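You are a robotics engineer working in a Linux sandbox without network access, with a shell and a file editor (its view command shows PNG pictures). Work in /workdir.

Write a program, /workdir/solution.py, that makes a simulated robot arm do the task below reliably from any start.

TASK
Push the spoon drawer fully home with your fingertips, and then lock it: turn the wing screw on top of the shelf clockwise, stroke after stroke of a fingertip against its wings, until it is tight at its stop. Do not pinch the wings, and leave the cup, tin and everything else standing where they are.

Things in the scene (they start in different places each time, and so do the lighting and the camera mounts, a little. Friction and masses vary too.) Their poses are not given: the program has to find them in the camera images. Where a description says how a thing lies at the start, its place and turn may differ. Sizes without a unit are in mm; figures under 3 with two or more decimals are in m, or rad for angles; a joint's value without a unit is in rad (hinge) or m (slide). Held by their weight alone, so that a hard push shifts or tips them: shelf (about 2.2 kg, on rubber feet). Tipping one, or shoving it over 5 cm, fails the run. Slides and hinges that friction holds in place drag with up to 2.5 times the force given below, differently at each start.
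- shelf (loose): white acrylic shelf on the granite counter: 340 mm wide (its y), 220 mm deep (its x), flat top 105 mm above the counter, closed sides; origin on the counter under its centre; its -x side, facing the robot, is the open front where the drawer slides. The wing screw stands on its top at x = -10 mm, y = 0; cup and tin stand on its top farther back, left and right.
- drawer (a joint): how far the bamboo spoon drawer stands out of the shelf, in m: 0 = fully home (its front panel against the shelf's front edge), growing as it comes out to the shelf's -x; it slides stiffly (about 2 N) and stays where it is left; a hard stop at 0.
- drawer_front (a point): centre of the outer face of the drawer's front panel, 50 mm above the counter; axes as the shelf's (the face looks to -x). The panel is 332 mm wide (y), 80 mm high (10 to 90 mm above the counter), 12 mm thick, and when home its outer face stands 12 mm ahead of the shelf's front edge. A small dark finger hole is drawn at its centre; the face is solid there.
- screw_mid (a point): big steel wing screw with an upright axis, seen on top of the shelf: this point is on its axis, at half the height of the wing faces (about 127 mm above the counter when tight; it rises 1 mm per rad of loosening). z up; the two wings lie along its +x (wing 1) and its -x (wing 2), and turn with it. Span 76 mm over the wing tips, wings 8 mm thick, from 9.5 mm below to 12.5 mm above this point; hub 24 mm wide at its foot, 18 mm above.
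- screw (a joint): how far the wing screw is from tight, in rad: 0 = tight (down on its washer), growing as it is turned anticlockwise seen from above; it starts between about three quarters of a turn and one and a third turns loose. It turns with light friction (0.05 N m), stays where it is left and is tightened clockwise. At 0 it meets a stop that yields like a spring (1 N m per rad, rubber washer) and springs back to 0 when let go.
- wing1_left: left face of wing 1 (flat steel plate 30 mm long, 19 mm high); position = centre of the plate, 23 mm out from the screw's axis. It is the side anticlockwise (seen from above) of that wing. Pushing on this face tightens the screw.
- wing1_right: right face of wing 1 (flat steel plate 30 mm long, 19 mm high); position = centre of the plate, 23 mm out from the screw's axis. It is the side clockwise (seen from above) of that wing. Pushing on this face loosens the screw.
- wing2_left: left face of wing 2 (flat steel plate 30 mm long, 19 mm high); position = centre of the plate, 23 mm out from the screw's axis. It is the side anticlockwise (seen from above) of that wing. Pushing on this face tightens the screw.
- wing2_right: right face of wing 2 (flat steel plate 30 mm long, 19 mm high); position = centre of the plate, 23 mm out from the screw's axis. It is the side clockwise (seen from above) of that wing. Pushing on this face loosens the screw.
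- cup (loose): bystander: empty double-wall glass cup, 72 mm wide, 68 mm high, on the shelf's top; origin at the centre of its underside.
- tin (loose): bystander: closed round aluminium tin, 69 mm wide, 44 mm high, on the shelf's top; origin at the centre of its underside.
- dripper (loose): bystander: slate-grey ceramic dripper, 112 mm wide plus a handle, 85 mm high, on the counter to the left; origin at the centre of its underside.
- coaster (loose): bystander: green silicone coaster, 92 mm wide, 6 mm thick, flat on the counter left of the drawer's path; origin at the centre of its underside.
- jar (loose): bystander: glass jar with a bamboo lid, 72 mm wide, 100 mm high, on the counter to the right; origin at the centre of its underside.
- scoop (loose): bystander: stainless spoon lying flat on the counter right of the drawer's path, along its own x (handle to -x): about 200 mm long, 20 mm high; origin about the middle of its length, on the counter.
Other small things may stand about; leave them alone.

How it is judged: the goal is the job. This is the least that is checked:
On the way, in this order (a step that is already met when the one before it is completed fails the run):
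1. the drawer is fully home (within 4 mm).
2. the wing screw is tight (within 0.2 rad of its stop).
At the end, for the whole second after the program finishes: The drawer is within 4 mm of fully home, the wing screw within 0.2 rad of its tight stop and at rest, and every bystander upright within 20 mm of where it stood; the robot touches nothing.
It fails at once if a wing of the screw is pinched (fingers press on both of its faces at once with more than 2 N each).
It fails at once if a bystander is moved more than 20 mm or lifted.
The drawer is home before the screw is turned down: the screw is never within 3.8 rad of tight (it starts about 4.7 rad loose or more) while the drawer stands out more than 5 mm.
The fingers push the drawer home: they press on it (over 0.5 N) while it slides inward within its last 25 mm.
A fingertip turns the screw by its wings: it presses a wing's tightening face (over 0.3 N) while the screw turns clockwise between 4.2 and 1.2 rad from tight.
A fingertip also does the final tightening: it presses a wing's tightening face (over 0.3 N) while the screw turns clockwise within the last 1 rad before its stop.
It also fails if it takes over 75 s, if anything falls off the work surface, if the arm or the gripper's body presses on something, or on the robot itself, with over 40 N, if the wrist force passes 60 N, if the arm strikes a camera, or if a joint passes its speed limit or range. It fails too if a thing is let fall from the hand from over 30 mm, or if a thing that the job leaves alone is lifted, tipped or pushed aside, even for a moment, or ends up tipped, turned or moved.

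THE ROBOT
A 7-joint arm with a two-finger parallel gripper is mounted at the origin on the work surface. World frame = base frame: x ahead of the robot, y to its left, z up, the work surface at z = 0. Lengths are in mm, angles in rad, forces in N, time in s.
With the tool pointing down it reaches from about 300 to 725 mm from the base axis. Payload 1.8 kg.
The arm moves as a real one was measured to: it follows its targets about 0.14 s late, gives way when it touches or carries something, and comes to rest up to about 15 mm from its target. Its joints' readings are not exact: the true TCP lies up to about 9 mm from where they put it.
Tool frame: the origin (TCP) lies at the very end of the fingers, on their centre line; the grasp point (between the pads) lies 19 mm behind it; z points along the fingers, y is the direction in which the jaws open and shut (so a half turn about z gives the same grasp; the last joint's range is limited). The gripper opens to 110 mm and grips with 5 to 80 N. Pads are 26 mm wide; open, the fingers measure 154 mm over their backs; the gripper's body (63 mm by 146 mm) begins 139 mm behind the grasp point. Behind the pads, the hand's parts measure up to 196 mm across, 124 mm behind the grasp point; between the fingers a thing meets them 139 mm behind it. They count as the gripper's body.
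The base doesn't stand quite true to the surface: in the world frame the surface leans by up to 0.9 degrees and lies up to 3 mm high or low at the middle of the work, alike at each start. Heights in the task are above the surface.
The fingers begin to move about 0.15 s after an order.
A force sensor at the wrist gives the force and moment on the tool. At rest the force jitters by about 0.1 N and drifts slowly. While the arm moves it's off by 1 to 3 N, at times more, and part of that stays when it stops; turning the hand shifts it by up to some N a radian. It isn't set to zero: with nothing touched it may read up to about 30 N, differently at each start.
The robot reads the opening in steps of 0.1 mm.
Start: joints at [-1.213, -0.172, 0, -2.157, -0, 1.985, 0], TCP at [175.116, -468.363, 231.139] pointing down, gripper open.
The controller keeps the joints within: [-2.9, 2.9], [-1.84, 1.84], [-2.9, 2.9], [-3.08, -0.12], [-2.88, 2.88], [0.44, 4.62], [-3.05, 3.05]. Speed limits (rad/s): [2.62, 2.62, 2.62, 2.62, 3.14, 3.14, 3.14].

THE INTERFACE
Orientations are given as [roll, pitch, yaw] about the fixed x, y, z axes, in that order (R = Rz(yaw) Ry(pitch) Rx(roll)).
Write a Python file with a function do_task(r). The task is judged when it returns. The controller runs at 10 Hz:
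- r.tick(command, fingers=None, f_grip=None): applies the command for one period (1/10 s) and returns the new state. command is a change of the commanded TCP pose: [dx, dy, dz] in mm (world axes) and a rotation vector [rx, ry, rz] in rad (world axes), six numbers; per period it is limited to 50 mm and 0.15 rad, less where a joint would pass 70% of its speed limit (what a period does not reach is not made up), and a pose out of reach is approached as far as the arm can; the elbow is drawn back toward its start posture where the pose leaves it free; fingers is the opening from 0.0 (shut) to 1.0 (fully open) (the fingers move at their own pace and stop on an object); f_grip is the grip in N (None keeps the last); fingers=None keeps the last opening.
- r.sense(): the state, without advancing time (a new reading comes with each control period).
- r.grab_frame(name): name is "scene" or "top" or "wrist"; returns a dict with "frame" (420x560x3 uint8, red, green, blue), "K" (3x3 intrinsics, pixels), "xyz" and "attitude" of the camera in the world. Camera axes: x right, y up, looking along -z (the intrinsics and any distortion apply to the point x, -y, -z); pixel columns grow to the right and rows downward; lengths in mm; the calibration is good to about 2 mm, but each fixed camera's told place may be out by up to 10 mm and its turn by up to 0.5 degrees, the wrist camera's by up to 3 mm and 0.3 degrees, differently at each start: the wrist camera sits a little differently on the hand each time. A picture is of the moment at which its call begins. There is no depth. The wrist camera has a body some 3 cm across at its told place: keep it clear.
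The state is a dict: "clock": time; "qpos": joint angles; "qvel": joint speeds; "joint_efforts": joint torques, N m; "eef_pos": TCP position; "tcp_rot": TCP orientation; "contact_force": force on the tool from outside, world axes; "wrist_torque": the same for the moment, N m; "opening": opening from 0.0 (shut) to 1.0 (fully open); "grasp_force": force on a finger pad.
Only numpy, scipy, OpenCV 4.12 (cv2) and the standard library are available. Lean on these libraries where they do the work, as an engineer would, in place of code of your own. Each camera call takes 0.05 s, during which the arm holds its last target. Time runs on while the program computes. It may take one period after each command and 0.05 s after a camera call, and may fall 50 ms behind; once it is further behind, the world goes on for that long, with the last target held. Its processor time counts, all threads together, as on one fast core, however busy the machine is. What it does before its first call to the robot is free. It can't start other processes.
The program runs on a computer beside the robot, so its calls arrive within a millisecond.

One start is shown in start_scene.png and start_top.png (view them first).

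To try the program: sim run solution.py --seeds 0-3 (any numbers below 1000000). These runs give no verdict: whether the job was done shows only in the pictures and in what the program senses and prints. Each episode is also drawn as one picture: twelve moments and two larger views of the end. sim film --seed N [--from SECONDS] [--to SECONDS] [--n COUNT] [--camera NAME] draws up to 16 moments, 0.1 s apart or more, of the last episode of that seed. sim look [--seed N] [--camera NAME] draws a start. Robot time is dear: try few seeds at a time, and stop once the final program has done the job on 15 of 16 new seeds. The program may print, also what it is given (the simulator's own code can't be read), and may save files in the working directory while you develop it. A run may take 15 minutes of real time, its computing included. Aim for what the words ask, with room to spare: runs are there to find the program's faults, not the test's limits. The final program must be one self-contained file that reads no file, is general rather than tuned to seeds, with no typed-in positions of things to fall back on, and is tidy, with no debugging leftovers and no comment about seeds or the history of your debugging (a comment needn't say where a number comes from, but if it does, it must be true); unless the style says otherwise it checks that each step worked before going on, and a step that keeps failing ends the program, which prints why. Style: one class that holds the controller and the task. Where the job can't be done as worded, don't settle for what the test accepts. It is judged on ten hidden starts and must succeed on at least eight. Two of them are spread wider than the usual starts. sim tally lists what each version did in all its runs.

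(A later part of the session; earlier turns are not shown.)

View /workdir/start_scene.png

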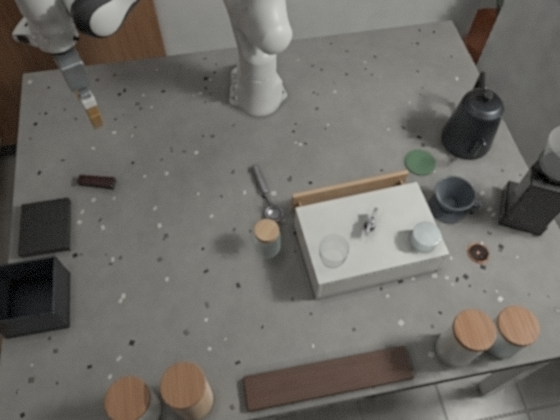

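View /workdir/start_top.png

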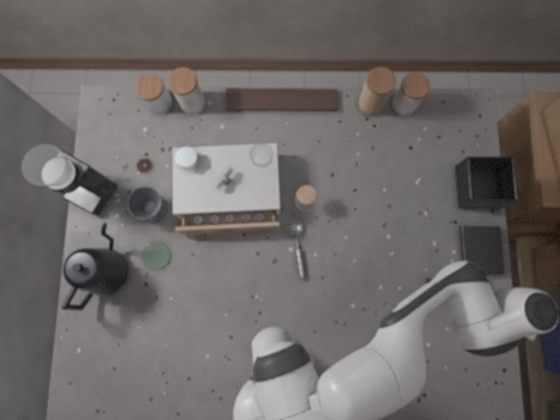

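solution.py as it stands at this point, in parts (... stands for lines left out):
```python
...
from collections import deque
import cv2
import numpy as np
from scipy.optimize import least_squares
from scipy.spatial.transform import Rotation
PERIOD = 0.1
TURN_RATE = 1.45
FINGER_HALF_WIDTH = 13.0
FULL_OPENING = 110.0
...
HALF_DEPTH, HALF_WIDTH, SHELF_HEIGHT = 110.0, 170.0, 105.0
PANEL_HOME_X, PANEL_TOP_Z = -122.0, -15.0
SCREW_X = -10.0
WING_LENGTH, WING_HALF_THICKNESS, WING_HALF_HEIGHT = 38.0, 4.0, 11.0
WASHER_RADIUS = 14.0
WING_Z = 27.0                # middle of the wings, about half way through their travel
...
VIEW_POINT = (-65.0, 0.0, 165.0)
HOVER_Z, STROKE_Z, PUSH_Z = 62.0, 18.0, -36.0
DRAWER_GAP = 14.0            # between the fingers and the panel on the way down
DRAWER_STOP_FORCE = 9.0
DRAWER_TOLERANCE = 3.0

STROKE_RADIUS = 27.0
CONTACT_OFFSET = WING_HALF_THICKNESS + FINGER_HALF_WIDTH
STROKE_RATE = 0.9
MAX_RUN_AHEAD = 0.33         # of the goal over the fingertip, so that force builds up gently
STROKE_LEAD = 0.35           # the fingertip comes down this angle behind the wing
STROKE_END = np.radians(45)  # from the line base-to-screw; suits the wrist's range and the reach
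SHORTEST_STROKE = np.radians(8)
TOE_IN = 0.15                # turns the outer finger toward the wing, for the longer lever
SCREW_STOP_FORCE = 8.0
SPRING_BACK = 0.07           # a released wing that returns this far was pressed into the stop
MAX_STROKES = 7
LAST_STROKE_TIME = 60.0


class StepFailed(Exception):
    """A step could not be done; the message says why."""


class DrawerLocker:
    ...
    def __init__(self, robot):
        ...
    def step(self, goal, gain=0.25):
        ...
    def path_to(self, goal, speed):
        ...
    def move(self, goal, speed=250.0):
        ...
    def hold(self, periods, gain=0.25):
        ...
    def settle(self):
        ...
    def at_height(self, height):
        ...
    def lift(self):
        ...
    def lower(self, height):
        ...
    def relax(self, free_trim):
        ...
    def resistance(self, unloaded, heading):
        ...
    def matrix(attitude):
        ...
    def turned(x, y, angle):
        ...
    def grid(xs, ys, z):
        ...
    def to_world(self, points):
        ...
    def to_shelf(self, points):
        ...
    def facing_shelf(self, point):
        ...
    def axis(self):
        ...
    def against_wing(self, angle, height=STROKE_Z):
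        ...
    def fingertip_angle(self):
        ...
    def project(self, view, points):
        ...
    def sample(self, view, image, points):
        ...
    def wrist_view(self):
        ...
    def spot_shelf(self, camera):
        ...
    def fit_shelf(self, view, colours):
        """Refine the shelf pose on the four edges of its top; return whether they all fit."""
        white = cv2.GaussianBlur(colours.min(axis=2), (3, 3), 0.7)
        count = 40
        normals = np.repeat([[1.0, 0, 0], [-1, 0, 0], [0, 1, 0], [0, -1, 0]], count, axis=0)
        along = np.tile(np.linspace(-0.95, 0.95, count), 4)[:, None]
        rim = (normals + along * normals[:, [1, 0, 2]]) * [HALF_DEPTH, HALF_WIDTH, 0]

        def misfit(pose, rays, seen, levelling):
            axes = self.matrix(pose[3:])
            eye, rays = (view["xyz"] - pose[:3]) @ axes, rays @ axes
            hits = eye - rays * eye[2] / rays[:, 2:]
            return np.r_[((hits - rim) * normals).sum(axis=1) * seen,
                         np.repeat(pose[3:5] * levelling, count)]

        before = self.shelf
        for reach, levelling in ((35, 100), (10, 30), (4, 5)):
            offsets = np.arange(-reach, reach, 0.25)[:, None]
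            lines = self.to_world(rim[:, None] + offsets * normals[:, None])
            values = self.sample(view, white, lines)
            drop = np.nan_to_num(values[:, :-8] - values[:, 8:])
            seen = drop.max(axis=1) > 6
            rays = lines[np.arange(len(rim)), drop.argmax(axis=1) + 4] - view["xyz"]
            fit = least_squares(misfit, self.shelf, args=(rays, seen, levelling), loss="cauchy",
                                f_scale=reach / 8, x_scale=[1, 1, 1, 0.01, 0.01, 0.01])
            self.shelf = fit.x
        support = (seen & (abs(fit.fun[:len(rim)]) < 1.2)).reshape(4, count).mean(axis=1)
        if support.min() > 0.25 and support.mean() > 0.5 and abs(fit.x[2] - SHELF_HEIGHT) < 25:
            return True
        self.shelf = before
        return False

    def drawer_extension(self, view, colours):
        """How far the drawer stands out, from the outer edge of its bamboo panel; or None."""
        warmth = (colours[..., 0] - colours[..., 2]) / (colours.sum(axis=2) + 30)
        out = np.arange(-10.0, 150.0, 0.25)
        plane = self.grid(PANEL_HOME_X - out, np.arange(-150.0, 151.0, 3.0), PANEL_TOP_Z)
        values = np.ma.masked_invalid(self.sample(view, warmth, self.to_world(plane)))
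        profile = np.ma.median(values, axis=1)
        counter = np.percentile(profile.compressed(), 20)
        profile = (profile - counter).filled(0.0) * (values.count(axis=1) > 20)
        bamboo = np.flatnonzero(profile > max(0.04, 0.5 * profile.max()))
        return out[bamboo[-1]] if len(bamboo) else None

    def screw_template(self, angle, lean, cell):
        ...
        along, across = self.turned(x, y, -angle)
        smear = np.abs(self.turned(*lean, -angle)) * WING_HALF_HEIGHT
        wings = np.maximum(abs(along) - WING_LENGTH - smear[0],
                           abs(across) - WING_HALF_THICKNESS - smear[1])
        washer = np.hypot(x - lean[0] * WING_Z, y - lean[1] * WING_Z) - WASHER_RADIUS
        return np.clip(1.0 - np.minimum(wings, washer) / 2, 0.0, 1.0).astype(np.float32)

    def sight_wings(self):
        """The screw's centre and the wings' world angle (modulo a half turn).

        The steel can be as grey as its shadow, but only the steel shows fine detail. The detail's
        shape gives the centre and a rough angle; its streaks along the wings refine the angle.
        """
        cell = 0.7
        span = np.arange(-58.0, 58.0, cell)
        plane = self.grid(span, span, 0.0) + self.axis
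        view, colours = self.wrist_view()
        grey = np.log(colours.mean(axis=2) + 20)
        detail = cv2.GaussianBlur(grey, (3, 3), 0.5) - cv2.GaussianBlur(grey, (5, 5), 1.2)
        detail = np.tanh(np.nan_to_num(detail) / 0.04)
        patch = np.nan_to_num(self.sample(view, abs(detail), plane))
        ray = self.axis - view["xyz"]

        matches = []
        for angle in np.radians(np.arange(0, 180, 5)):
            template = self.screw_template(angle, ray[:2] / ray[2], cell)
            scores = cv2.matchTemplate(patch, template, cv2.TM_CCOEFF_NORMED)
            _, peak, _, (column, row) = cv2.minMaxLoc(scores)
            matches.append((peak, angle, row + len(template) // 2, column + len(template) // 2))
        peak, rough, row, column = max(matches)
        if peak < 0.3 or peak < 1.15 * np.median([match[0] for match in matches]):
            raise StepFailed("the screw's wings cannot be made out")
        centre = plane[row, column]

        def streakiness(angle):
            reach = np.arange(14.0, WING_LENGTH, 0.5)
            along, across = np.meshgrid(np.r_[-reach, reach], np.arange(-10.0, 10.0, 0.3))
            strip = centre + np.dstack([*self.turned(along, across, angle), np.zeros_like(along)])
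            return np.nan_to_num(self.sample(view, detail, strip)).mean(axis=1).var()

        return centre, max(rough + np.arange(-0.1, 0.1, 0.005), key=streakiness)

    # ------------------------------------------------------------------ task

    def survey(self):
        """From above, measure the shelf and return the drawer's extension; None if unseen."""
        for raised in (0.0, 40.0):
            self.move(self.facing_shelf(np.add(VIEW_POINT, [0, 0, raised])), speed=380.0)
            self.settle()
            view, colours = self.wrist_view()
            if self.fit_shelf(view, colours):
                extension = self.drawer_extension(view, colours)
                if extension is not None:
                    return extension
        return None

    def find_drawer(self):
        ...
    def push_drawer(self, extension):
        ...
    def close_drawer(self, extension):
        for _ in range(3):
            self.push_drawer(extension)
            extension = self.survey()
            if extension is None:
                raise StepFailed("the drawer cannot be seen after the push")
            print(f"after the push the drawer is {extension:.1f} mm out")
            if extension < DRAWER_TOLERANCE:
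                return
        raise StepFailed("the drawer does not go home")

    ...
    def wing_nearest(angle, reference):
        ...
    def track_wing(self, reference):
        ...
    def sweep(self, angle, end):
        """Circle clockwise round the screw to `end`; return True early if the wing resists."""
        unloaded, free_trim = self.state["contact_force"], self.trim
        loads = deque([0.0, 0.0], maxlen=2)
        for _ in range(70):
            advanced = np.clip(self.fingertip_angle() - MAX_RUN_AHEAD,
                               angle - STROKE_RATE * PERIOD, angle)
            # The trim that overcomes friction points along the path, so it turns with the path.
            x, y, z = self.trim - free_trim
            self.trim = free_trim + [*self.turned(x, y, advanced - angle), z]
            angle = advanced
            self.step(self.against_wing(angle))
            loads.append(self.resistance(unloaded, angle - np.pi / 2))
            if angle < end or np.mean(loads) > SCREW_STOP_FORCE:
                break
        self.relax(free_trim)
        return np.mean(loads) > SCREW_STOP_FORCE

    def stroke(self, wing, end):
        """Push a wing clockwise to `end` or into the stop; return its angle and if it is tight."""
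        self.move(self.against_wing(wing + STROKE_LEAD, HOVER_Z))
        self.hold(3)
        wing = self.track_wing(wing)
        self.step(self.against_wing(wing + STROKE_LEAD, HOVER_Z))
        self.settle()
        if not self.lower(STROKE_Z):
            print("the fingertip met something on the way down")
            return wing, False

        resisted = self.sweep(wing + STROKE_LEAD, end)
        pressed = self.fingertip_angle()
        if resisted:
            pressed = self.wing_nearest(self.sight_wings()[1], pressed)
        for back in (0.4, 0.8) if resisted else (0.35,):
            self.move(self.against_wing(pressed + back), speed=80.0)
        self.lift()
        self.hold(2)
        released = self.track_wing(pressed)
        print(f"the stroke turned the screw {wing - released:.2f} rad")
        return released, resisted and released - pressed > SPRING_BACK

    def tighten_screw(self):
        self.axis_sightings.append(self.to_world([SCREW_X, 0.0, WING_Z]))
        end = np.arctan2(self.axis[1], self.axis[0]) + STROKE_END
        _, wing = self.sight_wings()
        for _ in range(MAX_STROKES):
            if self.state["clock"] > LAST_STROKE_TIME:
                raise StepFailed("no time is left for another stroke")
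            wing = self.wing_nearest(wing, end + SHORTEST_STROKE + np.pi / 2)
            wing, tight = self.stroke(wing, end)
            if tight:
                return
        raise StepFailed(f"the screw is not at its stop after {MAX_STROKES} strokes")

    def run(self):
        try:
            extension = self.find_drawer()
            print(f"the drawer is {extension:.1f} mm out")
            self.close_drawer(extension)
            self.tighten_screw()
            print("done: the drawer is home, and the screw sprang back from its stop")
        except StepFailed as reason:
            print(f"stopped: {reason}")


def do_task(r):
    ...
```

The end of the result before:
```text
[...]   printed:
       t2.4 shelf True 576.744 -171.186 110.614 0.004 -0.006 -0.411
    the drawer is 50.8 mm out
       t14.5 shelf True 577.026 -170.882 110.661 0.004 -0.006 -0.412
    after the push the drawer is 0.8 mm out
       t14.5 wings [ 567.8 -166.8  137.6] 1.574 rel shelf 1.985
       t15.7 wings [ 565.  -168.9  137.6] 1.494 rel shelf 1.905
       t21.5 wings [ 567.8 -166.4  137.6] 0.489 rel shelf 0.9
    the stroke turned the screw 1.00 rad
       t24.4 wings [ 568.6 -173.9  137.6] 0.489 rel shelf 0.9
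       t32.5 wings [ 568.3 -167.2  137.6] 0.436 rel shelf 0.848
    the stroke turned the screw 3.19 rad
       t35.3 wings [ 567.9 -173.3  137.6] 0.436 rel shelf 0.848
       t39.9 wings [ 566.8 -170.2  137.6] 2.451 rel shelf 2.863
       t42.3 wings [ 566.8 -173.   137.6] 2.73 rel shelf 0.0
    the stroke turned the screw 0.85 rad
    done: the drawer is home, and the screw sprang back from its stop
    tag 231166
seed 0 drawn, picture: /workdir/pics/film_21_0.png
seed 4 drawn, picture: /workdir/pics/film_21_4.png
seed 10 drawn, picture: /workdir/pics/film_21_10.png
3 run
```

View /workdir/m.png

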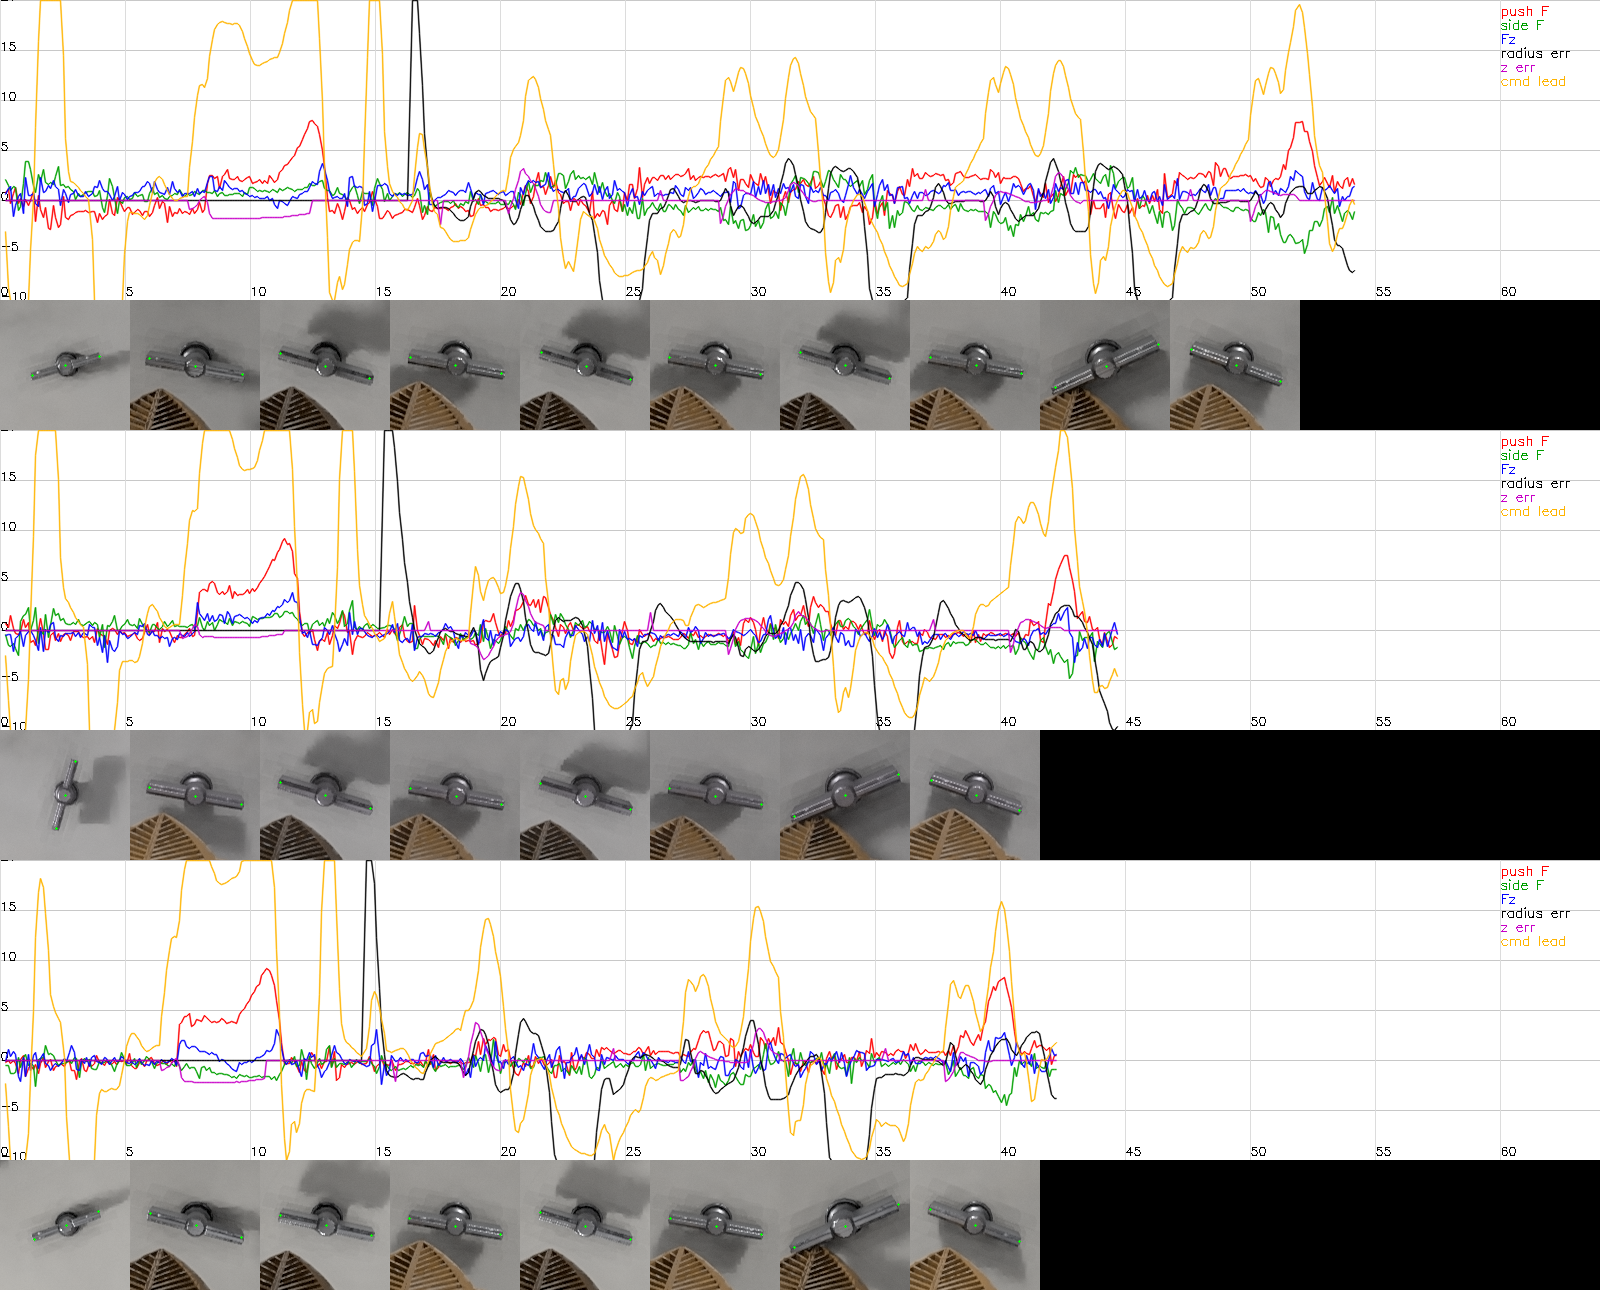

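```bash
cd /workdir; python3 - <<'E'
s=open('solution.py').read()
def rep(a,b):
    global s
    assert a in s,a
    s=s.replace(a,b)
rep("TOE_IN = 0.15                # turns the outer finger toward the wing, for the longer lever\n","")
rep(" - TOE_IN]","]"); rep(" + TOE_IN\n","\n")
rep("np.radians(45)","np.radians(38)")
rep("SHORTEST_STROKE = np.radians(8)","SHORTEST_STROKE = 0.7        # enough to load a stop that lies right at the stroke's start")
rep('''            wing = self.wing_nearest(wing, end + SHORTEST_STROKE + np.pi / 2)
            wing, tight = self.stroke(wing, end)''','''            # Take the wing that has up to just over a half turn to go.
            wing = self.wing_nearest(wing, end + np.pi / 2 + 0.14)
            wing, tight = self.stroke(wing, min(end, wing - SHORTEST_STROKE))''')
rep("def drawer_extension(self, view, colours):","def drawer_extension(self, view, colours, farthest):")
rep("np.arange(-10.0, 150.0, 0.25)","np.arange(-10.0, farthest + 20.0, 0.25)")
rep('''        values = np.ma.masked_invalid(self.sample(view, warmth, self.to_world(plane)))
        profile = np.ma.median(values, axis=1)
        counter = np.percentile(profile.compressed(), 20)
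        profile = (profile - counter).filled(0.0) * (values.count(axis=1) > 20)
        bamboo = np.flatnonzero(profile > max(0.04, 0.5 * profile.max()))
        return out[bamboo[-1]] if len(bamboo) else None''','''        values = self.sample(view, warmth, self.to_world(plane))
        visible = np.isfinite(values).sum(axis=1) > 20
        if not visible.any():
            return None
        profile = np.nanpercentile(values[visible], 30, axis=1)  # ignores small wooden things
        profile -= np.percentile(profile, 15)
        bamboo = out[visible][profile > max(0.04, 0.5 * profile.max())]
        return bamboo[-1] if len(bamboo) else None''')
rep("def survey(self):","def survey(self, farthest=130.0):")
rep("self.drawer_extension(view, colours)","self.drawer_extension(view, colours, farthest)")
rep('''            extension = self.survey()
            if extension is None''','''            extension = self.survey(farthest=extension)
            if extension is None''')
rep('''    def sight_wings(self):
        """The screw's centre and the wings' world angle (modulo a half turn).
''','''    def match_wings(self):
        """The screw's centre and the wings' world angle (modulo a half turn); or None.
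''')
rep('''            raise StepFailed("the screw's wings cannot be made out")
''','''            return None
''')
rep('''key=streakiness)
''','''key=streakiness)

    def sight_wings(self):
        for _ in range(3):
            sighting = self.match_wings()
            if sighting is not None:
                return sighting
            self.hold(1, gain=0.0)
        raise StepFailed("the screw's wings cannot be made out")
''')
rep('''            print(f"stopped: {reason}")
''','''            print(f"stopped: {reason}")
            if self.shelf is not None and self.to_shelf(self.goal[:3])[2] < HOVER_Z:
                self.lift()
''')
rep("LAST_STROKE_TIME = 60.0","LAST_STROKE_TIME = 62.0")
open('solution.py','w').write(s)
import pickle,glob,numpy as np
for p in glob.glob('data/r_*'):
    q=np.array([l[2]['qpos'] for l in pickle.load(open(p,'rb'))[0]]); print(p,q.min(0).round(2),q.max(0).round(2))
E
cat solution.py wrap.txt > dbg.py; sim run dbg.py --seeds 9 | tee out
# stress: put the stroke's end just past the stop
(cat solution.py wrap.txt; echo "STROKE_END=0.03") > dbg2.py; sim run dbg2.py --seeds 1 | tee -a out; python3 plot.py $(awk '/tag/{print $2}' out); cp $(awk '/seed 9 drawn/{print $5}' out) f.png
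```

View /workdir/m.png

View /workdir/f.png

```text
data/r_214232.pkl [-1.21 -0.41 -0.15 -2.52 -0.04  1.82 -2.53] [ 0.32  0.39  0.48 -1.67  0.11  2.41  0.93]
data/r_191903.pkl [-1.21 -0.47 -0.12 -2.44 -0.05  1.81 -2.62] [ 0.39  0.42  0.48 -1.61  0.14  2.4   0.92]
data/r_231166.pkl [-1.21 -0.4  -0.07 -2.67 -0.02  1.87 -2.6 ] [-0.18  0.22  0.37 -1.91  0.07  2.43  1.  ]
data/r_193791.pkl [-1.21 -0.3  -0.19 -2.37 -0.09  1.79 -2.57] [ 0.16  0.53  0.45 -1.46  0.1   2.39  0.95]
seed 9: ran (54.28 s, 0.12 s of it while the program computed)
  peaks (forces smoothed over 0.04 s; joint_speed as a share of its limit): {'wrist_N': 10.52, 'joint_speed': 0.47}
  printed:
       t2.5 shelf True 604.779 -91.208 112.562 0.0 -0.007 0.172
    the drawer is 60.8 mm out
       t14.8 shelf True 605.053 -90.872 112.666 0.0 -0.005 0.172
    after the push the drawer is 0.5 mm out
       t14.8 wings [593.8 -93.2 139.6] 2.049 rel shelf 1.878
       t16.0 wings [593.8 -93.9 139.6] 2.049 rel shelf 1.878
       t22.5 wings [591.  -91.8 139.6] 0.22 rel shelf 0.048
    the stroke turned the screw 1.83 rad
       t25.2 wings [596.  -92.7 139.6] 0.217 rel shelf 0.045
       t32.9 wings [591.5 -92.1 139.6] 0.374 rel shelf 0.203
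    the stroke turned the screw 2.98 rad
       t35.7 wings [595.2 -90.9 139.6] 0.369 rel shelf 0.198
       t43.4 wings [591.4 -92.8 139.6] 0.431 rel shelf 0.26
    the stroke turned the screw 3.08 rad
       t46.2 wings [594.8 -90.4 139.6] 0.426 rel shelf 0.255
       t50.5 wings [596.7 -90.1 139.6] 2.888 rel shelf 2.716
       t52.9 wings [595.3 -90.1 139.6] 0.17 rel shelf 3.14
    the stroke turned the screw 0.26 rad
    done: the drawer is home, and the screw sprang back from its stop
    tag 206924
seed 9 drawn, picture: /workdir/pics/film_22_9.png
1 run
seed 1: ran (65.28 s, 0.07 s of it while the program computed)
  peaks (forces smoothed over 0.04 s; joint_speed as a share of its limit): {'wrist_N': 9.73, 'joint_speed': 0.46}
  printed:
       t3.6 shelf True 648.29 160.957 112.032 0.005 -0.005 0.434
    the drawer is 48.0 mm out
       t15.5 shelf True 648.178 161.249 112.186 0.003 -0.006 0.434
    after the push the drawer is 1.2 mm out
       t15.5 wings [637.7 157.  139.1] 0.339 rel shelf 3.047
       t17.5 wings [641.2 152.1 139.1] 0.339 rel shelf 3.047
       t24.9 wings [639.5 158.1 139.1] 0.122 rel shelf 2.83
    the stroke turned the screw 3.36 rad
       t27.7 wings [639.7 152.4 139.1] 0.117 rel shelf 2.825
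       t35.6 wings [639.7 157.5 139.1] 0.431 rel shelf 3.139
    the stroke turned the screw 2.83 rad
       t36.4 wings [639.1 157.1 139.1] 0.431 rel shelf 3.139
       t41.8 wings [639.5 156.  139.1] 0.431 rel shelf 3.139
    the stroke turned the screw 0.00 rad
       t42.8 wings [639.4 157.4 139.1] 0.431 rel shelf 3.139
       t49.2 wings [640.3 156.8 139.1] 0.429 rel shelf 3.137
    the stroke turned the screw 0.00 rad
       t50.2 wings [639.2 157.2 139.1] 0.431 rel shelf 3.139
       t56.6 wings [639.9 157.1 139.1] 0.429 rel shelf 3.137
    the stroke turned the screw 0.00 rad
       t57.6 wings [639.6 157.2 139.1] 0.431 rel shelf 3.139
       t63.9 wings [640.6 157.9 139.1] 0.434 rel shelf 0.0
    the stroke turned the screw -0.00 rad
    stopped: no time is left for another stroke
    tag 191903
seed 1 drawn, picture: /workdir/pics/film_23_1.png
1 run
```

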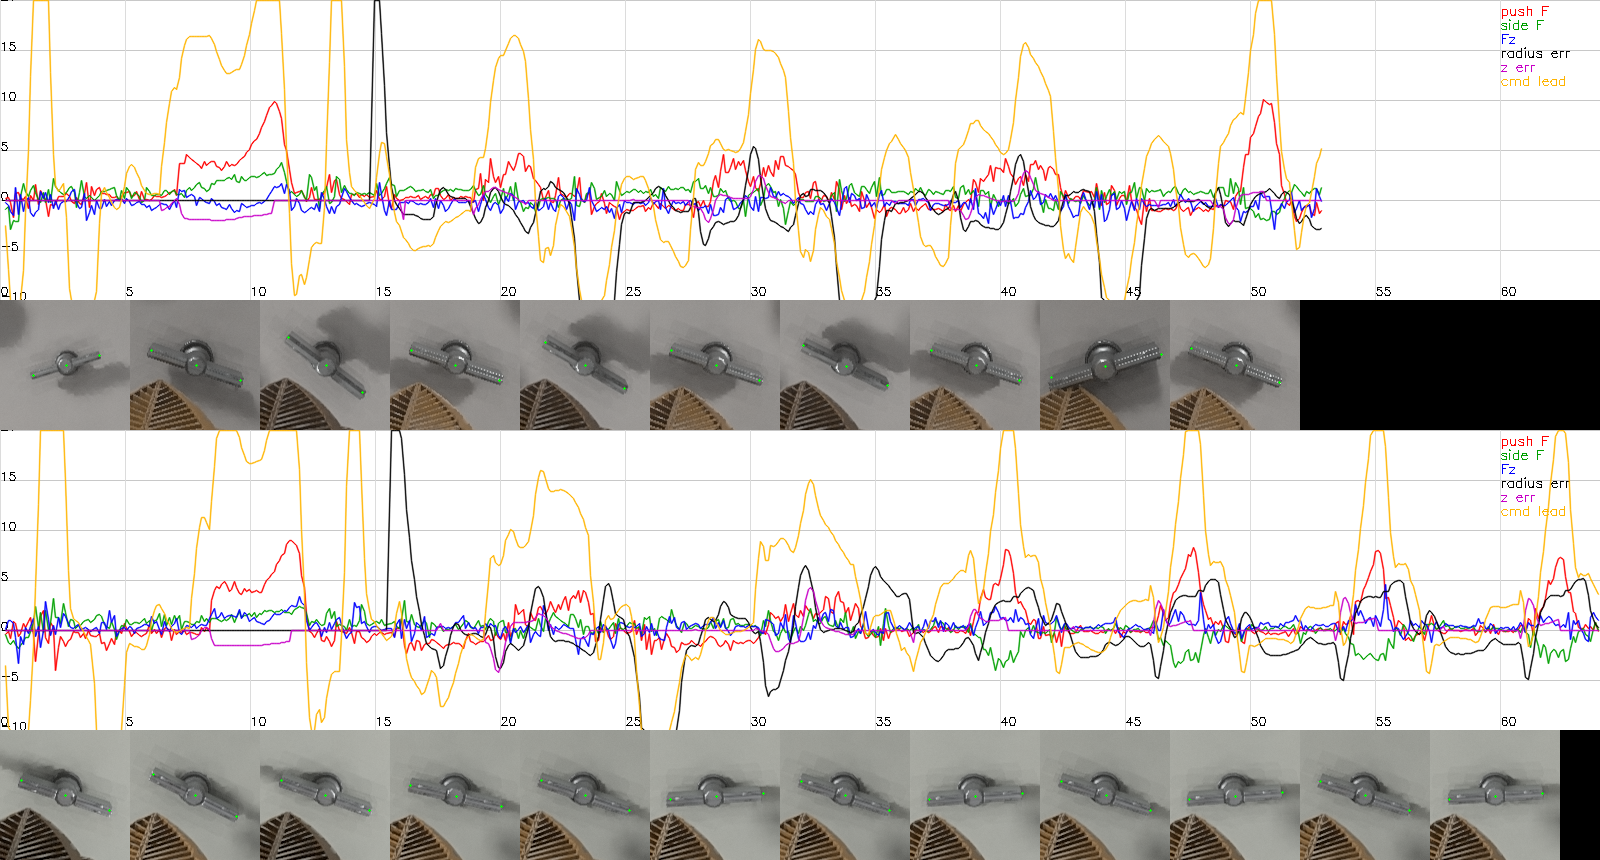

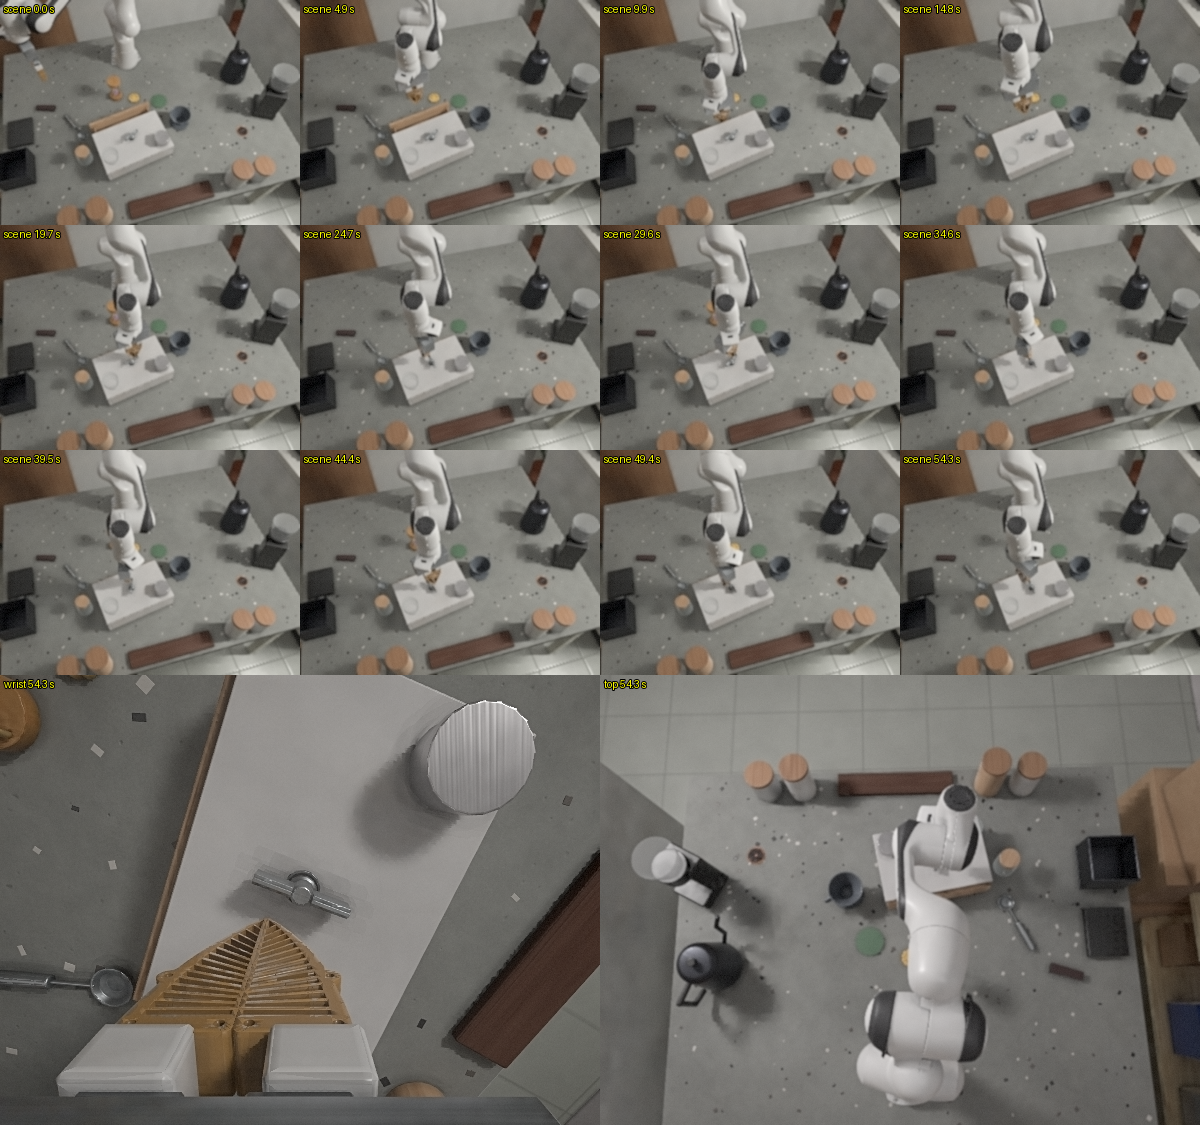

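```bash
cd /workdir; python3 - <<'E'
s=open('solution.py').read()
def rep(a,b):
    global s
    assert a in s,a
    s=s.replace(a,b)
rep('''            if angle < end or np.mean(loads) > SCREW_STOP_FORCE:
                break
        self.relax(free_trim)
        return np.mean(loads) > SCREW_STOP_FORCE''','''            load = np.mean(loads)
            overrun = 0.6 if load > SCREW_DRAG_FORCE else 0.0  # the stop may just be taking hold
            if angle < end - overrun or load > SCREW_STOP_FORCE:
                break
        self.relax(free_trim)
        return load > SCREW_STOP_FORCE''')
rep("SCREW_STOP_FORCE = 8.0","SCREW_DRAG_FORCE, SCREW_STOP_FORCE = 4.5, 8.0")
rep('''        print(f"the stroke turned the screw {wing - released:.2f} rad")
        return released, resisted and released - pressed > SPRING_BACK''','''        skew = self.wing_nearest(released - self.shelf[5], 0.0)
        print(f"a stroke of {wing - released:.2f} rad left the wings at {skew:.2f} rad to the shelf")
        if resisted:
            print(f"the wing resisted and sprang back {released - pressed:.2f} rad")
        return released, resisted and released - pressed > SPRING_BACK''')
rep("done: the drawer is home, and the screw sprang back from its stop","done: the drawer is home and the screw is tight")
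open('solution.py','w').write(s)
E
(cat solution.py wrap.txt; echo "STROKE_END=0.03") > dbg2.py; sim run dbg2.py --seeds 1 | grep -v wings\ \\[
cat > t4.py <<'E'
import glob,pickle,numpy as np
src=open("solution.py").read().replace("        if peak < 0.3","        ST.append((peak,peak/np.median([m[0] for m in matches])))\n        if peak < 0.3").replace("        if support.min()","        SU.append(support)\n        if support.min()")
exec(src)
class F:
    def sense(s): return s.s
    def grab_frame(s,n): return s.f
rng=np.random.default_rng(0)
for gain,noise in ((1,0),(.6,2),(1.5,2)):
  ST=[];SU=[];E=[];D=[]
  def mod(f): return dict(f,frame=(f['frame']*float(gain)+rng.normal(0,noise,f['frame'].shape)).clip(0,255).astype(np.uint8))
  for p in glob.glob('data/r_*'):
    log,fr,w=pickle.load(open(p,'rb')); r=F(); r.s=fr[0][2]; c=DrawerLocker(r); r.f=mod(fr[0][1]); c.shelf=c.spot_shelf('top'); e=130
    for n,f,s in fr[1:3]:
        r.f=mod(f);c.state=s;v,col=c.wrist_view(); assert c.fit_shelf(v,col); e=c.drawer_extension(v,col,e); D.append(float(e))
    c.axis_sightings.append(c.to_world([-10,0,WING_Z]))
    for i,pp,a in w:
        r.f=mod(fr[i][1]);c.state=fr[i][2]; m=c.match_wings(); E.append(abs(c.wing_nearest(m[1]-a,0)) if m else 9)
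  print(gain,'min peak,ratio',np.min(ST,0).round(2),'support',np.min(SU,0),np.mean(SU,1).min(),'angle dev',np.sort(E)[-3:].round(3),D)
E
python3 t4.py; cat solution.py
```

```text
seed 1: ran (44.18 s, 0.12 s of it while the program computed)
  peaks (forces smoothed over 0.04 s; joint_speed as a share of its limit): {'wrist_N': 9.75, 'joint_speed': 0.46}
  printed:
       t3.6 shelf True 648.29 160.957 112.032 0.005 -0.005 0.434
    the drawer is 48.0 mm out
       t15.5 shelf True 648.178 161.249 112.186 0.003 -0.006 0.434
    after the push the drawer is 1.2 mm out
    a stroke of 3.36 rad left the wings at -0.31 rad to the shelf
    a stroke of 2.83 rad left the wings at -0.00 rad to the shelf
    a stroke of 0.00 rad left the wings at -0.00 rad to the shelf
    the wing resisted and sprang back 0.37 rad
    done: the drawer is home and the screw is tight
    tag 191903
seed 1 drawn, picture: /workdir/pics/film_24_1.png
1 run
1 min peak,ratio [0.64 1.37] support [0.975 0.6   0.675 0.75 ] 0.825 angle dev [0.    0.005 0.005] [61.5, 0.25, 48.0, 1.25, 50.75, 0.5, 54.25, 0.5, 60.75, 0.5]
0.6 min peak,ratio [0.59 1.29] support [0.95  0.6   0.675 0.75 ] 0.825 angle dev [0.087 0.087 0.097] [61.75, 0.25, 48.0, 0.5, 51.0, 0.75, 54.5, 0.5, 61.25, 0.5]
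1.5 min peak,ratio [0.63 1.35] support [0.975 0.6   0.725 0.75 ] 0.825 angle dev [0.005 0.005 0.087] [61.5, 0.25, 48.0, 1.5, 50.5, 0.75, 54.0, 0.75, 60.75, 0.75]
"""Push the spoon drawer home, then tighten the wing screw with fingertip strokes.

The shut fingers point down and push with their flat side, so they cannot pinch a wing.
The shelf is measured with the wrist camera, which shares the errors of the joint readings,
so those errors cancel. The shelf frame has its origin at the centre of the shelf's top.
Units: mm, rad, N, s.
"""
from collections import deque

import cv2
import numpy as np
from scipy.optimize import least_squares
from scipy.spatial.transform import Rotation

PERIOD = 0.1
TURN_RATE = 1.45
FINGER_HALF_WIDTH = 13.0
FULL_OPENING = 110.0

# The things, in the shelf frame.
HALF_DEPTH, HALF_WIDTH, SHELF_HEIGHT = 110.0, 170.0, 105.0
PANEL_HOME_X, PANEL_TOP_Z = -122.0, -15.0
SCREW_X = -10.0
WING_LENGTH, WING_HALF_THICKNESS, WING_HALF_HEIGHT = 38.0, 4.0, 11.0
WASHER_RADIUS = 14.0
WING_Z = 27.0                # middle of the wings, about half way through their travel

# Fingertip places, in the shelf frame.
VIEW_POINT = (-65.0, 0.0, 165.0)
HOVER_Z, STROKE_Z, PUSH_Z = 62.0, 18.0, -36.0

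DRAWER_GAP = 14.0            # between the fingers and the panel on the way down
DRAWER_STOP_FORCE = 9.0
DRAWER_TOLERANCE = 3.0

STROKE_RADIUS = 27.0
CONTACT_OFFSET = WING_HALF_THICKNESS + FINGER_HALF_WIDTH
STROKE_RATE = 0.9
MAX_RUN_AHEAD = 0.33         # of the goal over the fingertip, so that force builds up gently
STROKE_LEAD = 0.35           # the fingertip comes down this angle behind the wing
STROKE_END = np.radians(38)  # from the line base-to-screw; suits the wrist's range and the reach
SHORTEST_STROKE = 0.7        # enough to load a stop that lies right at the stroke's start
SCREW_DRAG_FORCE, SCREW_STOP_FORCE = 4.5, 8.0
SPRING_BACK = 0.07           # a released wing that returns this far was pressed into the stop
MAX_STROKES = 7
LAST_STROKE_TIME = 62.0


class StepFailed(Exception):
    """A step could not be done; the message says why."""


class DrawerLocker:
    """The arm's controller, the perception and the task."""

    def __init__(self, robot):
        self.robot = robot
        self.state = robot.sense()
        self.goal = np.r_[self.state["eef_pos"], self.state["tcp_rot"][2]]  # x, y, z, yaw
        self.commanded = self.goal.copy()
        self.recent_goals = deque([self.goal[:3]] * 3, maxlen=3)
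        self.trim = np.zeros(3)
        self.fingers = 1.0
        self.shelf = None    # x, y, z, roll, pitch, yaw of the shelf frame
        self.axis_sightings = deque(maxlen=2)

    # ---------------------------------------------------------------- motion

    def step(self, goal, gain=0.25):
        """Command one period, integrating the arm's position error into a trim."""
        self.goal = np.array(goal, float)
        target = self.goal + np.r_[self.trim, 0.0]
        dx, dy, dz, turn = target - self.commanded
        self.commanded = target
        self.state = self.robot.tick([dx, dy, dz, 0.0, 0.0, turn], self.fingers, 20.0)
        self.recent_goals.append(self.goal[:3])
        due = 0.4 * self.recent_goals[0] + 0.6 * self.recent_goals[1]  # the arm follows late
        self.trim = np.clip(self.trim + gain * (due - self.state["eef_pos"]), -20.0, 20.0)

    def path_to(self, goal, speed):
        """Poses of a straight, smoothly timed move with the given peak speed."""
        change = np.asarray(goal) - self.goal
        cruise = max(np.linalg.norm(change[:3]) / speed, abs(change[3]) / TURN_RATE, PERIOD)
        ramp = 6 if speed > 300 else 4
        pace = np.convolve(np.ones(int(np.ceil(cruise / PERIOD))), np.ones(ramp))
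        return self.goal + change * (np.cumsum(pace) / pace.sum())[:, None]

    def move(self, goal, speed=250.0):
        for pose in self.path_to(goal, speed):
            self.step(pose, gain=0.05)

    def hold(self, periods, gain=0.25):
        for _ in range(periods):
            self.step(self.goal, gain)

    def settle(self):
        """Wait, a second at most, until the arm is at its goal."""
        self.hold(3)
        for _ in range(7):
            if np.linalg.norm(self.state["eef_pos"] - self.goal[:3]) < 1.5:
                break
            self.hold(1)

    def at_height(self, height):
        """The present goal, moved to a height above the shelf's top."""
        x, y, _ = self.to_shelf(self.goal[:3])
        return np.r_[self.to_world([x, y, height]), self.goal[3]]

    def lift(self):
        self.move(self.at_height(HOVER_Z), speed=150.0)

    def lower(self, height):
        """Go down to a height; on meeting anything, go back up and return False."""
        unloaded = self.state["contact_force"][2]
        for pose in self.path_to(self.at_height(height), speed=70.0):
            self.step(pose)
            if self.state["contact_force"][2] - unloaded > 6.0:
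                self.lift()
                return False
        self.settle()
        return True

    def relax(self, free_trim):
        """Hand the trim built up in a push over to the goal, so that the next move unwinds it."""
        shift = self.trim - free_trim
        self.goal = self.goal + np.r_[shift, 0.0]
        self.trim = free_trim

    def resistance(self, unloaded, heading):
        """Force that opposes a level push along a heading."""
        force = self.state["contact_force"] - unloaded
        return -force[:2] @ [np.cos(heading), np.sin(heading)]

    # -------------------------------------------------------------- geometry

    @staticmethod
    def matrix(attitude):
        return Rotation.from_euler("xyz", attitude).as_matrix()

    @staticmethod
    def turned(x, y, angle):
        return x * np.cos(angle) - y * np.sin(angle), x * np.sin(angle) + y * np.cos(angle)

    @staticmethod
    def grid(xs, ys, z):
        x, y = np.meshgrid(xs, ys, indexing="ij")
        return np.dstack([x, y, np.full(x.shape, z)])

    def to_world(self, points):
        return np.asarray(points) @ self.matrix(self.shelf[3:]).T + self.shelf[:3]

    def to_shelf(self, points):
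        return (points - self.shelf[:3]) @ self.matrix(self.shelf[3:])

    def facing_shelf(self, point):
        return np.r_[self.to_world(point), self.shelf[5]]

    @property
    def axis(self):
        """The screw's centre. The camera mount's error cancels between opposite hand yaws."""
        return np.mean(self.axis_sightings, axis=0)

    def against_wing(self, angle, height=STROKE_Z):
        """Hand pose with the fingertip at the tightening face of a wing lying at this angle."""
        x, y = self.turned(STROKE_RADIUS, CONTACT_OFFSET, angle)
        return np.r_[self.axis + [x, y, height - WING_Z], angle - np.pi / 2]

    def fingertip_angle(self):
        """The angle of a wing whose tightening face would touch the fingertip now."""
        x, y, _ = self.state["eef_pos"] - self.axis
        angle = np.arctan2(y, x) - np.arctan2(CONTACT_OFFSET, STROKE_RADIUS)
        intended = self.goal[3] + np.pi / 2
        return intended + (angle - intended + np.pi) % (2 * np.pi) - np.pi

    # ------------------------------------------------------------ perception

    def project(self, view, points):
        local = (points - view["xyz"]) @ self.matrix(view["attitude"]) * [1, -1, -1]
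        pixels = local @ view["K"].T
        return (pixels[..., :2] / pixels[..., 2:]).astype(np.float32)

    def sample(self, view, image, points):
        """An image's values at a grid of world points; NaN outside the picture."""
        return cv2.remap(image, self.project(view, points), None, cv2.INTER_LINEAR,
                         borderValue=np.nan)

    def wrist_view(self):
        """The wrist camera's view, and its colours with NaN where the fingers are."""
        view = self.robot.grab_frame("wrist")
        colours = view["frame"].astype(np.float32)
        inner = self.state["opening"] * FULL_OPENING / 2
        sections = ((2, 16, 5), (-45, 16, 24), (-105, 22, 45), (-150, 22, 45))
        for side in (-1, 1):
            corners = np.array([(x, side * (inner + y), z) for z, half_width, back in sections
                                for x in (-half_width, half_width) for y in (-4, back)])
            corners = corners @ self.matrix(self.state["tcp_rot"]).T + self.state["eef_pos"]
            outline = cv2.convexHull(self.project(view, corners).astype(np.int32))
            cv2.fillConvexPoly(colours, outline, (np.nan,) * 3)
        return view, colours

    def spot_shelf(self, camera):
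        """Rough shelf pose: the bright rectangle of its size in a fixed camera's picture."""
        view = self.robot.grab_frame(camera)
        cell = 5.0
        plane = self.grid(np.arange(150, 1000, cell), np.arange(-650, 650, cell), SHELF_HEIGHT)
        white = self.sample(view, view["frame"].min(axis=2).astype(np.float32), plane)
        white = np.log1p(np.fmax(white, np.nanmedian(white)))
        x, y = np.mgrid[-46:47, -46:47] * cell
        candidates = []
        for yaw in np.radians(np.arange(-75, 76, 3)):
            u, v = self.turned(x, y, -yaw)
            beyond = np.maximum(abs(u) - HALF_DEPTH, abs(v) - HALF_WIDTH)
            inside, outside = abs(beyond + 15) < 15, abs(beyond - 10) < 10
            score = cv2.filter2D(white, -1, inside / inside.sum() - outside / outside.sum())
            _, peak, _, (column, row) = cv2.minMaxLoc(score)
            candidates.append((peak, *plane[row, column], 0.0, 0.0, yaw))
        contrast, *pose = max(candidates)
        return np.array(pose) if contrast > 0.12 else None

    def fit_shelf(self, view, colours):
        """Refine the shelf pose on the four edges of its top; return whether they all fit."""
        white = cv2.GaussianBlur(colours.min(axis=2), (3, 3), 0.7)
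        count = 40
        normals = np.repeat([[1.0, 0, 0], [-1, 0, 0], [0, 1, 0], [0, -1, 0]], count, axis=0)
        along = np.tile(np.linspace(-0.95, 0.95, count), 4)[:, None]
        rim = (normals + along * normals[:, [1, 0, 2]]) * [HALF_DEPTH, HALF_WIDTH, 0]

        def misfit(pose, rays, seen, levelling):
            axes = self.matrix(pose[3:])
            eye, rays = (view["xyz"] - pose[:3]) @ axes, rays @ axes
            hits = eye - rays * eye[2] / rays[:, 2:]
            return np.r_[((hits - rim) * normals).sum(axis=1) * seen,
                         np.repeat(pose[3:5] * levelling, count)]

        before = self.shelf
        for reach, levelling in ((35, 100), (10, 30), (4, 5)):
            offsets = np.arange(-reach, reach, 0.25)[:, None]
            lines = self.to_world(rim[:, None] + offsets * normals[:, None])
            values = self.sample(view, white, lines)
            drop = np.nan_to_num(values[:, :-8] - values[:, 8:])
            seen = drop.max(axis=1) > 6
            rays = lines[np.arange(len(rim)), drop.argmax(axis=1) + 4] - view["xyz"]
            fit = least_squares(misfit, self.shelf, args=(rays, seen, levelling), loss="cauchy",
                                f_scale=reach / 8, x_scale=[1, 1, 1, 0.01, 0.01, 0.01])
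            self.shelf = fit.x
        support = (seen & (abs(fit.fun[:len(rim)]) < 1.2)).reshape(4, count).mean(axis=1)
        if support.min() > 0.25 and support.mean() > 0.5 and abs(fit.x[2] - SHELF_HEIGHT) < 25:
            return True
        self.shelf = before
        return False

    def drawer_extension(self, view, colours, farthest):
        """How far the drawer stands out, from the outer edge of its bamboo panel; or None."""
        warmth = (colours[..., 0] - colours[..., 2]) / (colours.sum(axis=2) + 30)
        out = np.arange(-10.0, farthest + 20.0, 0.25)
        plane = self.grid(PANEL_HOME_X - out, np.arange(-150.0, 151.0, 3.0), PANEL_TOP_Z)
        values = self.sample(view, warmth, self.to_world(plane))
        visible = np.isfinite(values).sum(axis=1) > 20
        if not visible.any():
            return None
        profile = np.nanpercentile(values[visible], 30, axis=1)  # ignores small wooden things
        profile -= np.percentile(profile, 15)
        bamboo = out[visible][profile > max(0.04, 0.5 * profile.max())]
        return bamboo[-1] if len(bamboo) else None

    def screw_template(self, angle, lean, cell):
        """The screw's silhouette at the wings' height, seen along a leaning ray."""
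        radius = int(48 / cell)
        x, y = np.mgrid[-radius:radius + 1, -radius:radius + 1] * cell
        along, across = self.turned(x, y, -angle)
        smear = np.abs(self.turned(*lean, -angle)) * WING_HALF_HEIGHT
        wings = np.maximum(abs(along) - WING_LENGTH - smear[0],
                           abs(across) - WING_HALF_THICKNESS - smear[1])
        washer = np.hypot(x - lean[0] * WING_Z, y - lean[1] * WING_Z) - WASHER_RADIUS
        return np.clip(1.0 - np.minimum(wings, washer) / 2, 0.0, 1.0).astype(np.float32)

    def match_wings(self):
        """The screw's centre and the wings' world angle (modulo a half turn); or None.

        The steel can be as grey as its shadow, but only the steel shows fine detail. The detail's
        shape gives the centre and a rough angle; its streaks along the wings refine the angle.
        """
        cell = 0.7
        span = np.arange(-58.0, 58.0, cell)
        plane = self.grid(span, span, 0.0) + self.axis
        view, colours = self.wrist_view()
        grey = np.log(colours.mean(axis=2) + 20)
        detail = cv2.GaussianBlur(grey, (3, 3), 0.5) - cv2.GaussianBlur(grey, (5, 5), 1.2)
        detail = np.tanh(np.nan_to_num(detail) / 0.04)
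        patch = np.nan_to_num(self.sample(view, abs(detail), plane))
        ray = self.axis - view["xyz"]

        matches = []
        for angle in np.radians(np.arange(0, 180, 5)):
            template = self.screw_template(angle, ray[:2] / ray[2], cell)
            scores = cv2.matchTemplate(patch, template, cv2.TM_CCOEFF_NORMED)
            _, peak, _, (column, row) = cv2.minMaxLoc(scores)
            matches.append((peak, angle, row + len(template) // 2, column + len(template) // 2))
        peak, rough, row, column = max(matches)
        if peak < 0.3 or peak < 1.15 * np.median([match[0] for match in matches]):
            return None
        centre = plane[row, column]

        def streakiness(angle):
            reach = np.arange(14.0, WING_LENGTH, 0.5)
            along, across = np.meshgrid(np.r_[-reach, reach], np.arange(-10.0, 10.0, 0.3))
            strip = centre + np.dstack([*self.turned(along, across, angle), np.zeros_like(along)])
            return np.nan_to_num(self.sample(view, detail, strip)).mean(axis=1).var()

        return centre, max(rough + np.arange(-0.1, 0.1, 0.005), key=streakiness)

    def sight_wings(self):
        for _ in range(3):
            sighting = self.match_wings()
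            if sighting is not None:
                return sighting
            self.hold(1, gain=0.0)
        raise StepFailed("the screw's wings cannot be made out")

    # ------------------------------------------------------------------ task

    def survey(self, farthest=130.0):
        """From above, measure the shelf and return the drawer's extension; None if unseen."""
        for raised in (0.0, 40.0):
            self.move(self.facing_shelf(np.add(VIEW_POINT, [0, 0, raised])), speed=380.0)
            self.settle()
            view, colours = self.wrist_view()
            if self.fit_shelf(view, colours):
                extension = self.drawer_extension(view, colours, farthest)
                if extension is not None:
                    return extension
        return None

    def find_drawer(self):
        for camera in ("top", "scene"):
            self.shelf = self.spot_shelf(camera)
            extension = None if self.shelf is None else self.survey()
            if extension is not None:
                return extension
        raise StepFailed("the shelf and its drawer were not found")

    def push_drawer(self, extension):
        """Come down ahead of the panel's middle and push until the drawer resists."""
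        home = PANEL_HOME_X - FINGER_HALF_WIDTH
        x = home - extension - DRAWER_GAP
        self.fingers = 0.0
        self.move(self.facing_shelf([x, 0.0, HOVER_Z]), speed=180.0)
        self.settle()
        if self.state["opening"] > 0.05:
            raise StepFailed("the fingers did not shut")
        if not self.lower(PUSH_Z):
            return
        unloaded, free_trim = self.state["contact_force"], self.trim
        while x < home + 20.0:
            remaining = home - self.to_shelf(self.state["eef_pos"])[0]
            limit = DRAWER_STOP_FORCE + (0.0 if remaining < 7.0 else 4.0)
            if self.resistance(unloaded, self.shelf[5]) > limit:
                break
            x += np.interp(remaining, [8.0, 25.0], [8.0, 30.0]) * PERIOD
            self.step(self.facing_shelf([x, 0.0, PUSH_Z]), gain=0.1)
        self.relax(free_trim)
        self.move(self.facing_shelf([min(x, home) - 20.0, 0.0, PUSH_Z]), speed=80.0)
        self.lift()

    def close_drawer(self, extension):
        for _ in range(3):
            self.push_drawer(extension)
            extension = self.survey(farthest=extension)
            if extension is None:
                raise StepFailed("the drawer cannot be seen after the push")
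            print(f"after the push the drawer is {extension:.1f} mm out")
            if extension < DRAWER_TOLERANCE:
                return
        raise StepFailed("the drawer does not go home")

    @staticmethod
    def wing_nearest(angle, reference):
        return reference + (angle - reference + np.pi / 2) % np.pi - np.pi / 2

    def track_wing(self, reference):
        """Update the screw's centre; return the angle of the wing nearest a reference angle."""
        centre, angle = self.sight_wings()
        self.axis_sightings.append(centre)
        return self.wing_nearest(angle, reference)

    def sweep(self, angle, end):
        """Circle clockwise round the screw to `end`; return True early if the wing resists."""
        unloaded, free_trim = self.state["contact_force"], self.trim
        loads = deque([0.0, 0.0], maxlen=2)
        for _ in range(70):
            advanced = np.clip(self.fingertip_angle() - MAX_RUN_AHEAD,
                               angle - STROKE_RATE * PERIOD, angle)
            # The trim that overcomes friction points along the path, so it turns with the path.
            x, y, z = self.trim - free_trim
            self.trim = free_trim + [*self.turned(x, y, advanced - angle), z]
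            angle = advanced
            self.step(self.against_wing(angle))
            loads.append(self.resistance(unloaded, angle - np.pi / 2))
            load = np.mean(loads)
            overrun = 0.6 if load > SCREW_DRAG_FORCE else 0.0  # the stop may just be taking hold
            if angle < end - overrun or load > SCREW_STOP_FORCE:
                break
        self.relax(free_trim)
        return load > SCREW_STOP_FORCE

    def stroke(self, wing, end):
        """Push a wing clockwise to `end` or into the stop; return its angle and if it is tight."""
        self.move(self.against_wing(wing + STROKE_LEAD, HOVER_Z))
        self.hold(3)
        wing = self.track_wing(wing)
        self.step(self.against_wing(wing + STROKE_LEAD, HOVER_Z))
        self.settle()
        if not self.lower(STROKE_Z):
            print("the fingertip met something on the way down")
            return wing, False

        resisted = self.sweep(wing + STROKE_LEAD, end)
        pressed = self.fingertip_angle()
        if resisted:
            pressed = self.wing_nearest(self.sight_wings()[1], pressed)
        for back in (0.4, 0.8) if resisted else (0.35,):
            self.move(self.against_wing(pressed + back), speed=80.0)
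        self.lift()
        self.hold(2)
        released = self.track_wing(pressed)
        skew = self.wing_nearest(released - self.shelf[5], 0.0)
        print(f"a stroke of {wing - released:.2f} rad left the wings at {skew:.2f} rad to the shelf")
        if resisted:
            print(f"the wing resisted and sprang back {released - pressed:.2f} rad")
        return released, resisted and released - pressed > SPRING_BACK

    def tighten_screw(self):
        self.axis_sightings.append(self.to_world([SCREW_X, 0.0, WING_Z]))
        end = np.arctan2(self.axis[1], self.axis[0]) + STROKE_END
        _, wing = self.sight_wings()
        for _ in range(MAX_STROKES):
            if self.state["clock"] > LAST_STROKE_TIME:
                raise StepFailed("no time is left for another stroke")
            # Take the wing that has up to just over a half turn to go.
            wing = self.wing_nearest(wing, end + np.pi / 2 + 0.14)
            wing, tight = self.stroke(wing, min(end, wing - SHORTEST_STROKE))
            if tight:
                return
        raise StepFailed(f"the screw is not at its stop after {MAX_STROKES} strokes")

    def run(self):
        try:
            extension = self.find_drawer()
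            print(f"the drawer is {extension:.1f} mm out")
            self.close_drawer(extension)
            self.tighten_screw()
            print("done: the drawer is home and the screw is tight")
        except StepFailed as reason:
            print(f"stopped: {reason}")
            if self.shelf is not None and self.to_shelf(self.goal[:3])[2] < HOVER_Z:
                self.lift()


def do_task(r):
    DrawerLocker(r).run()
```

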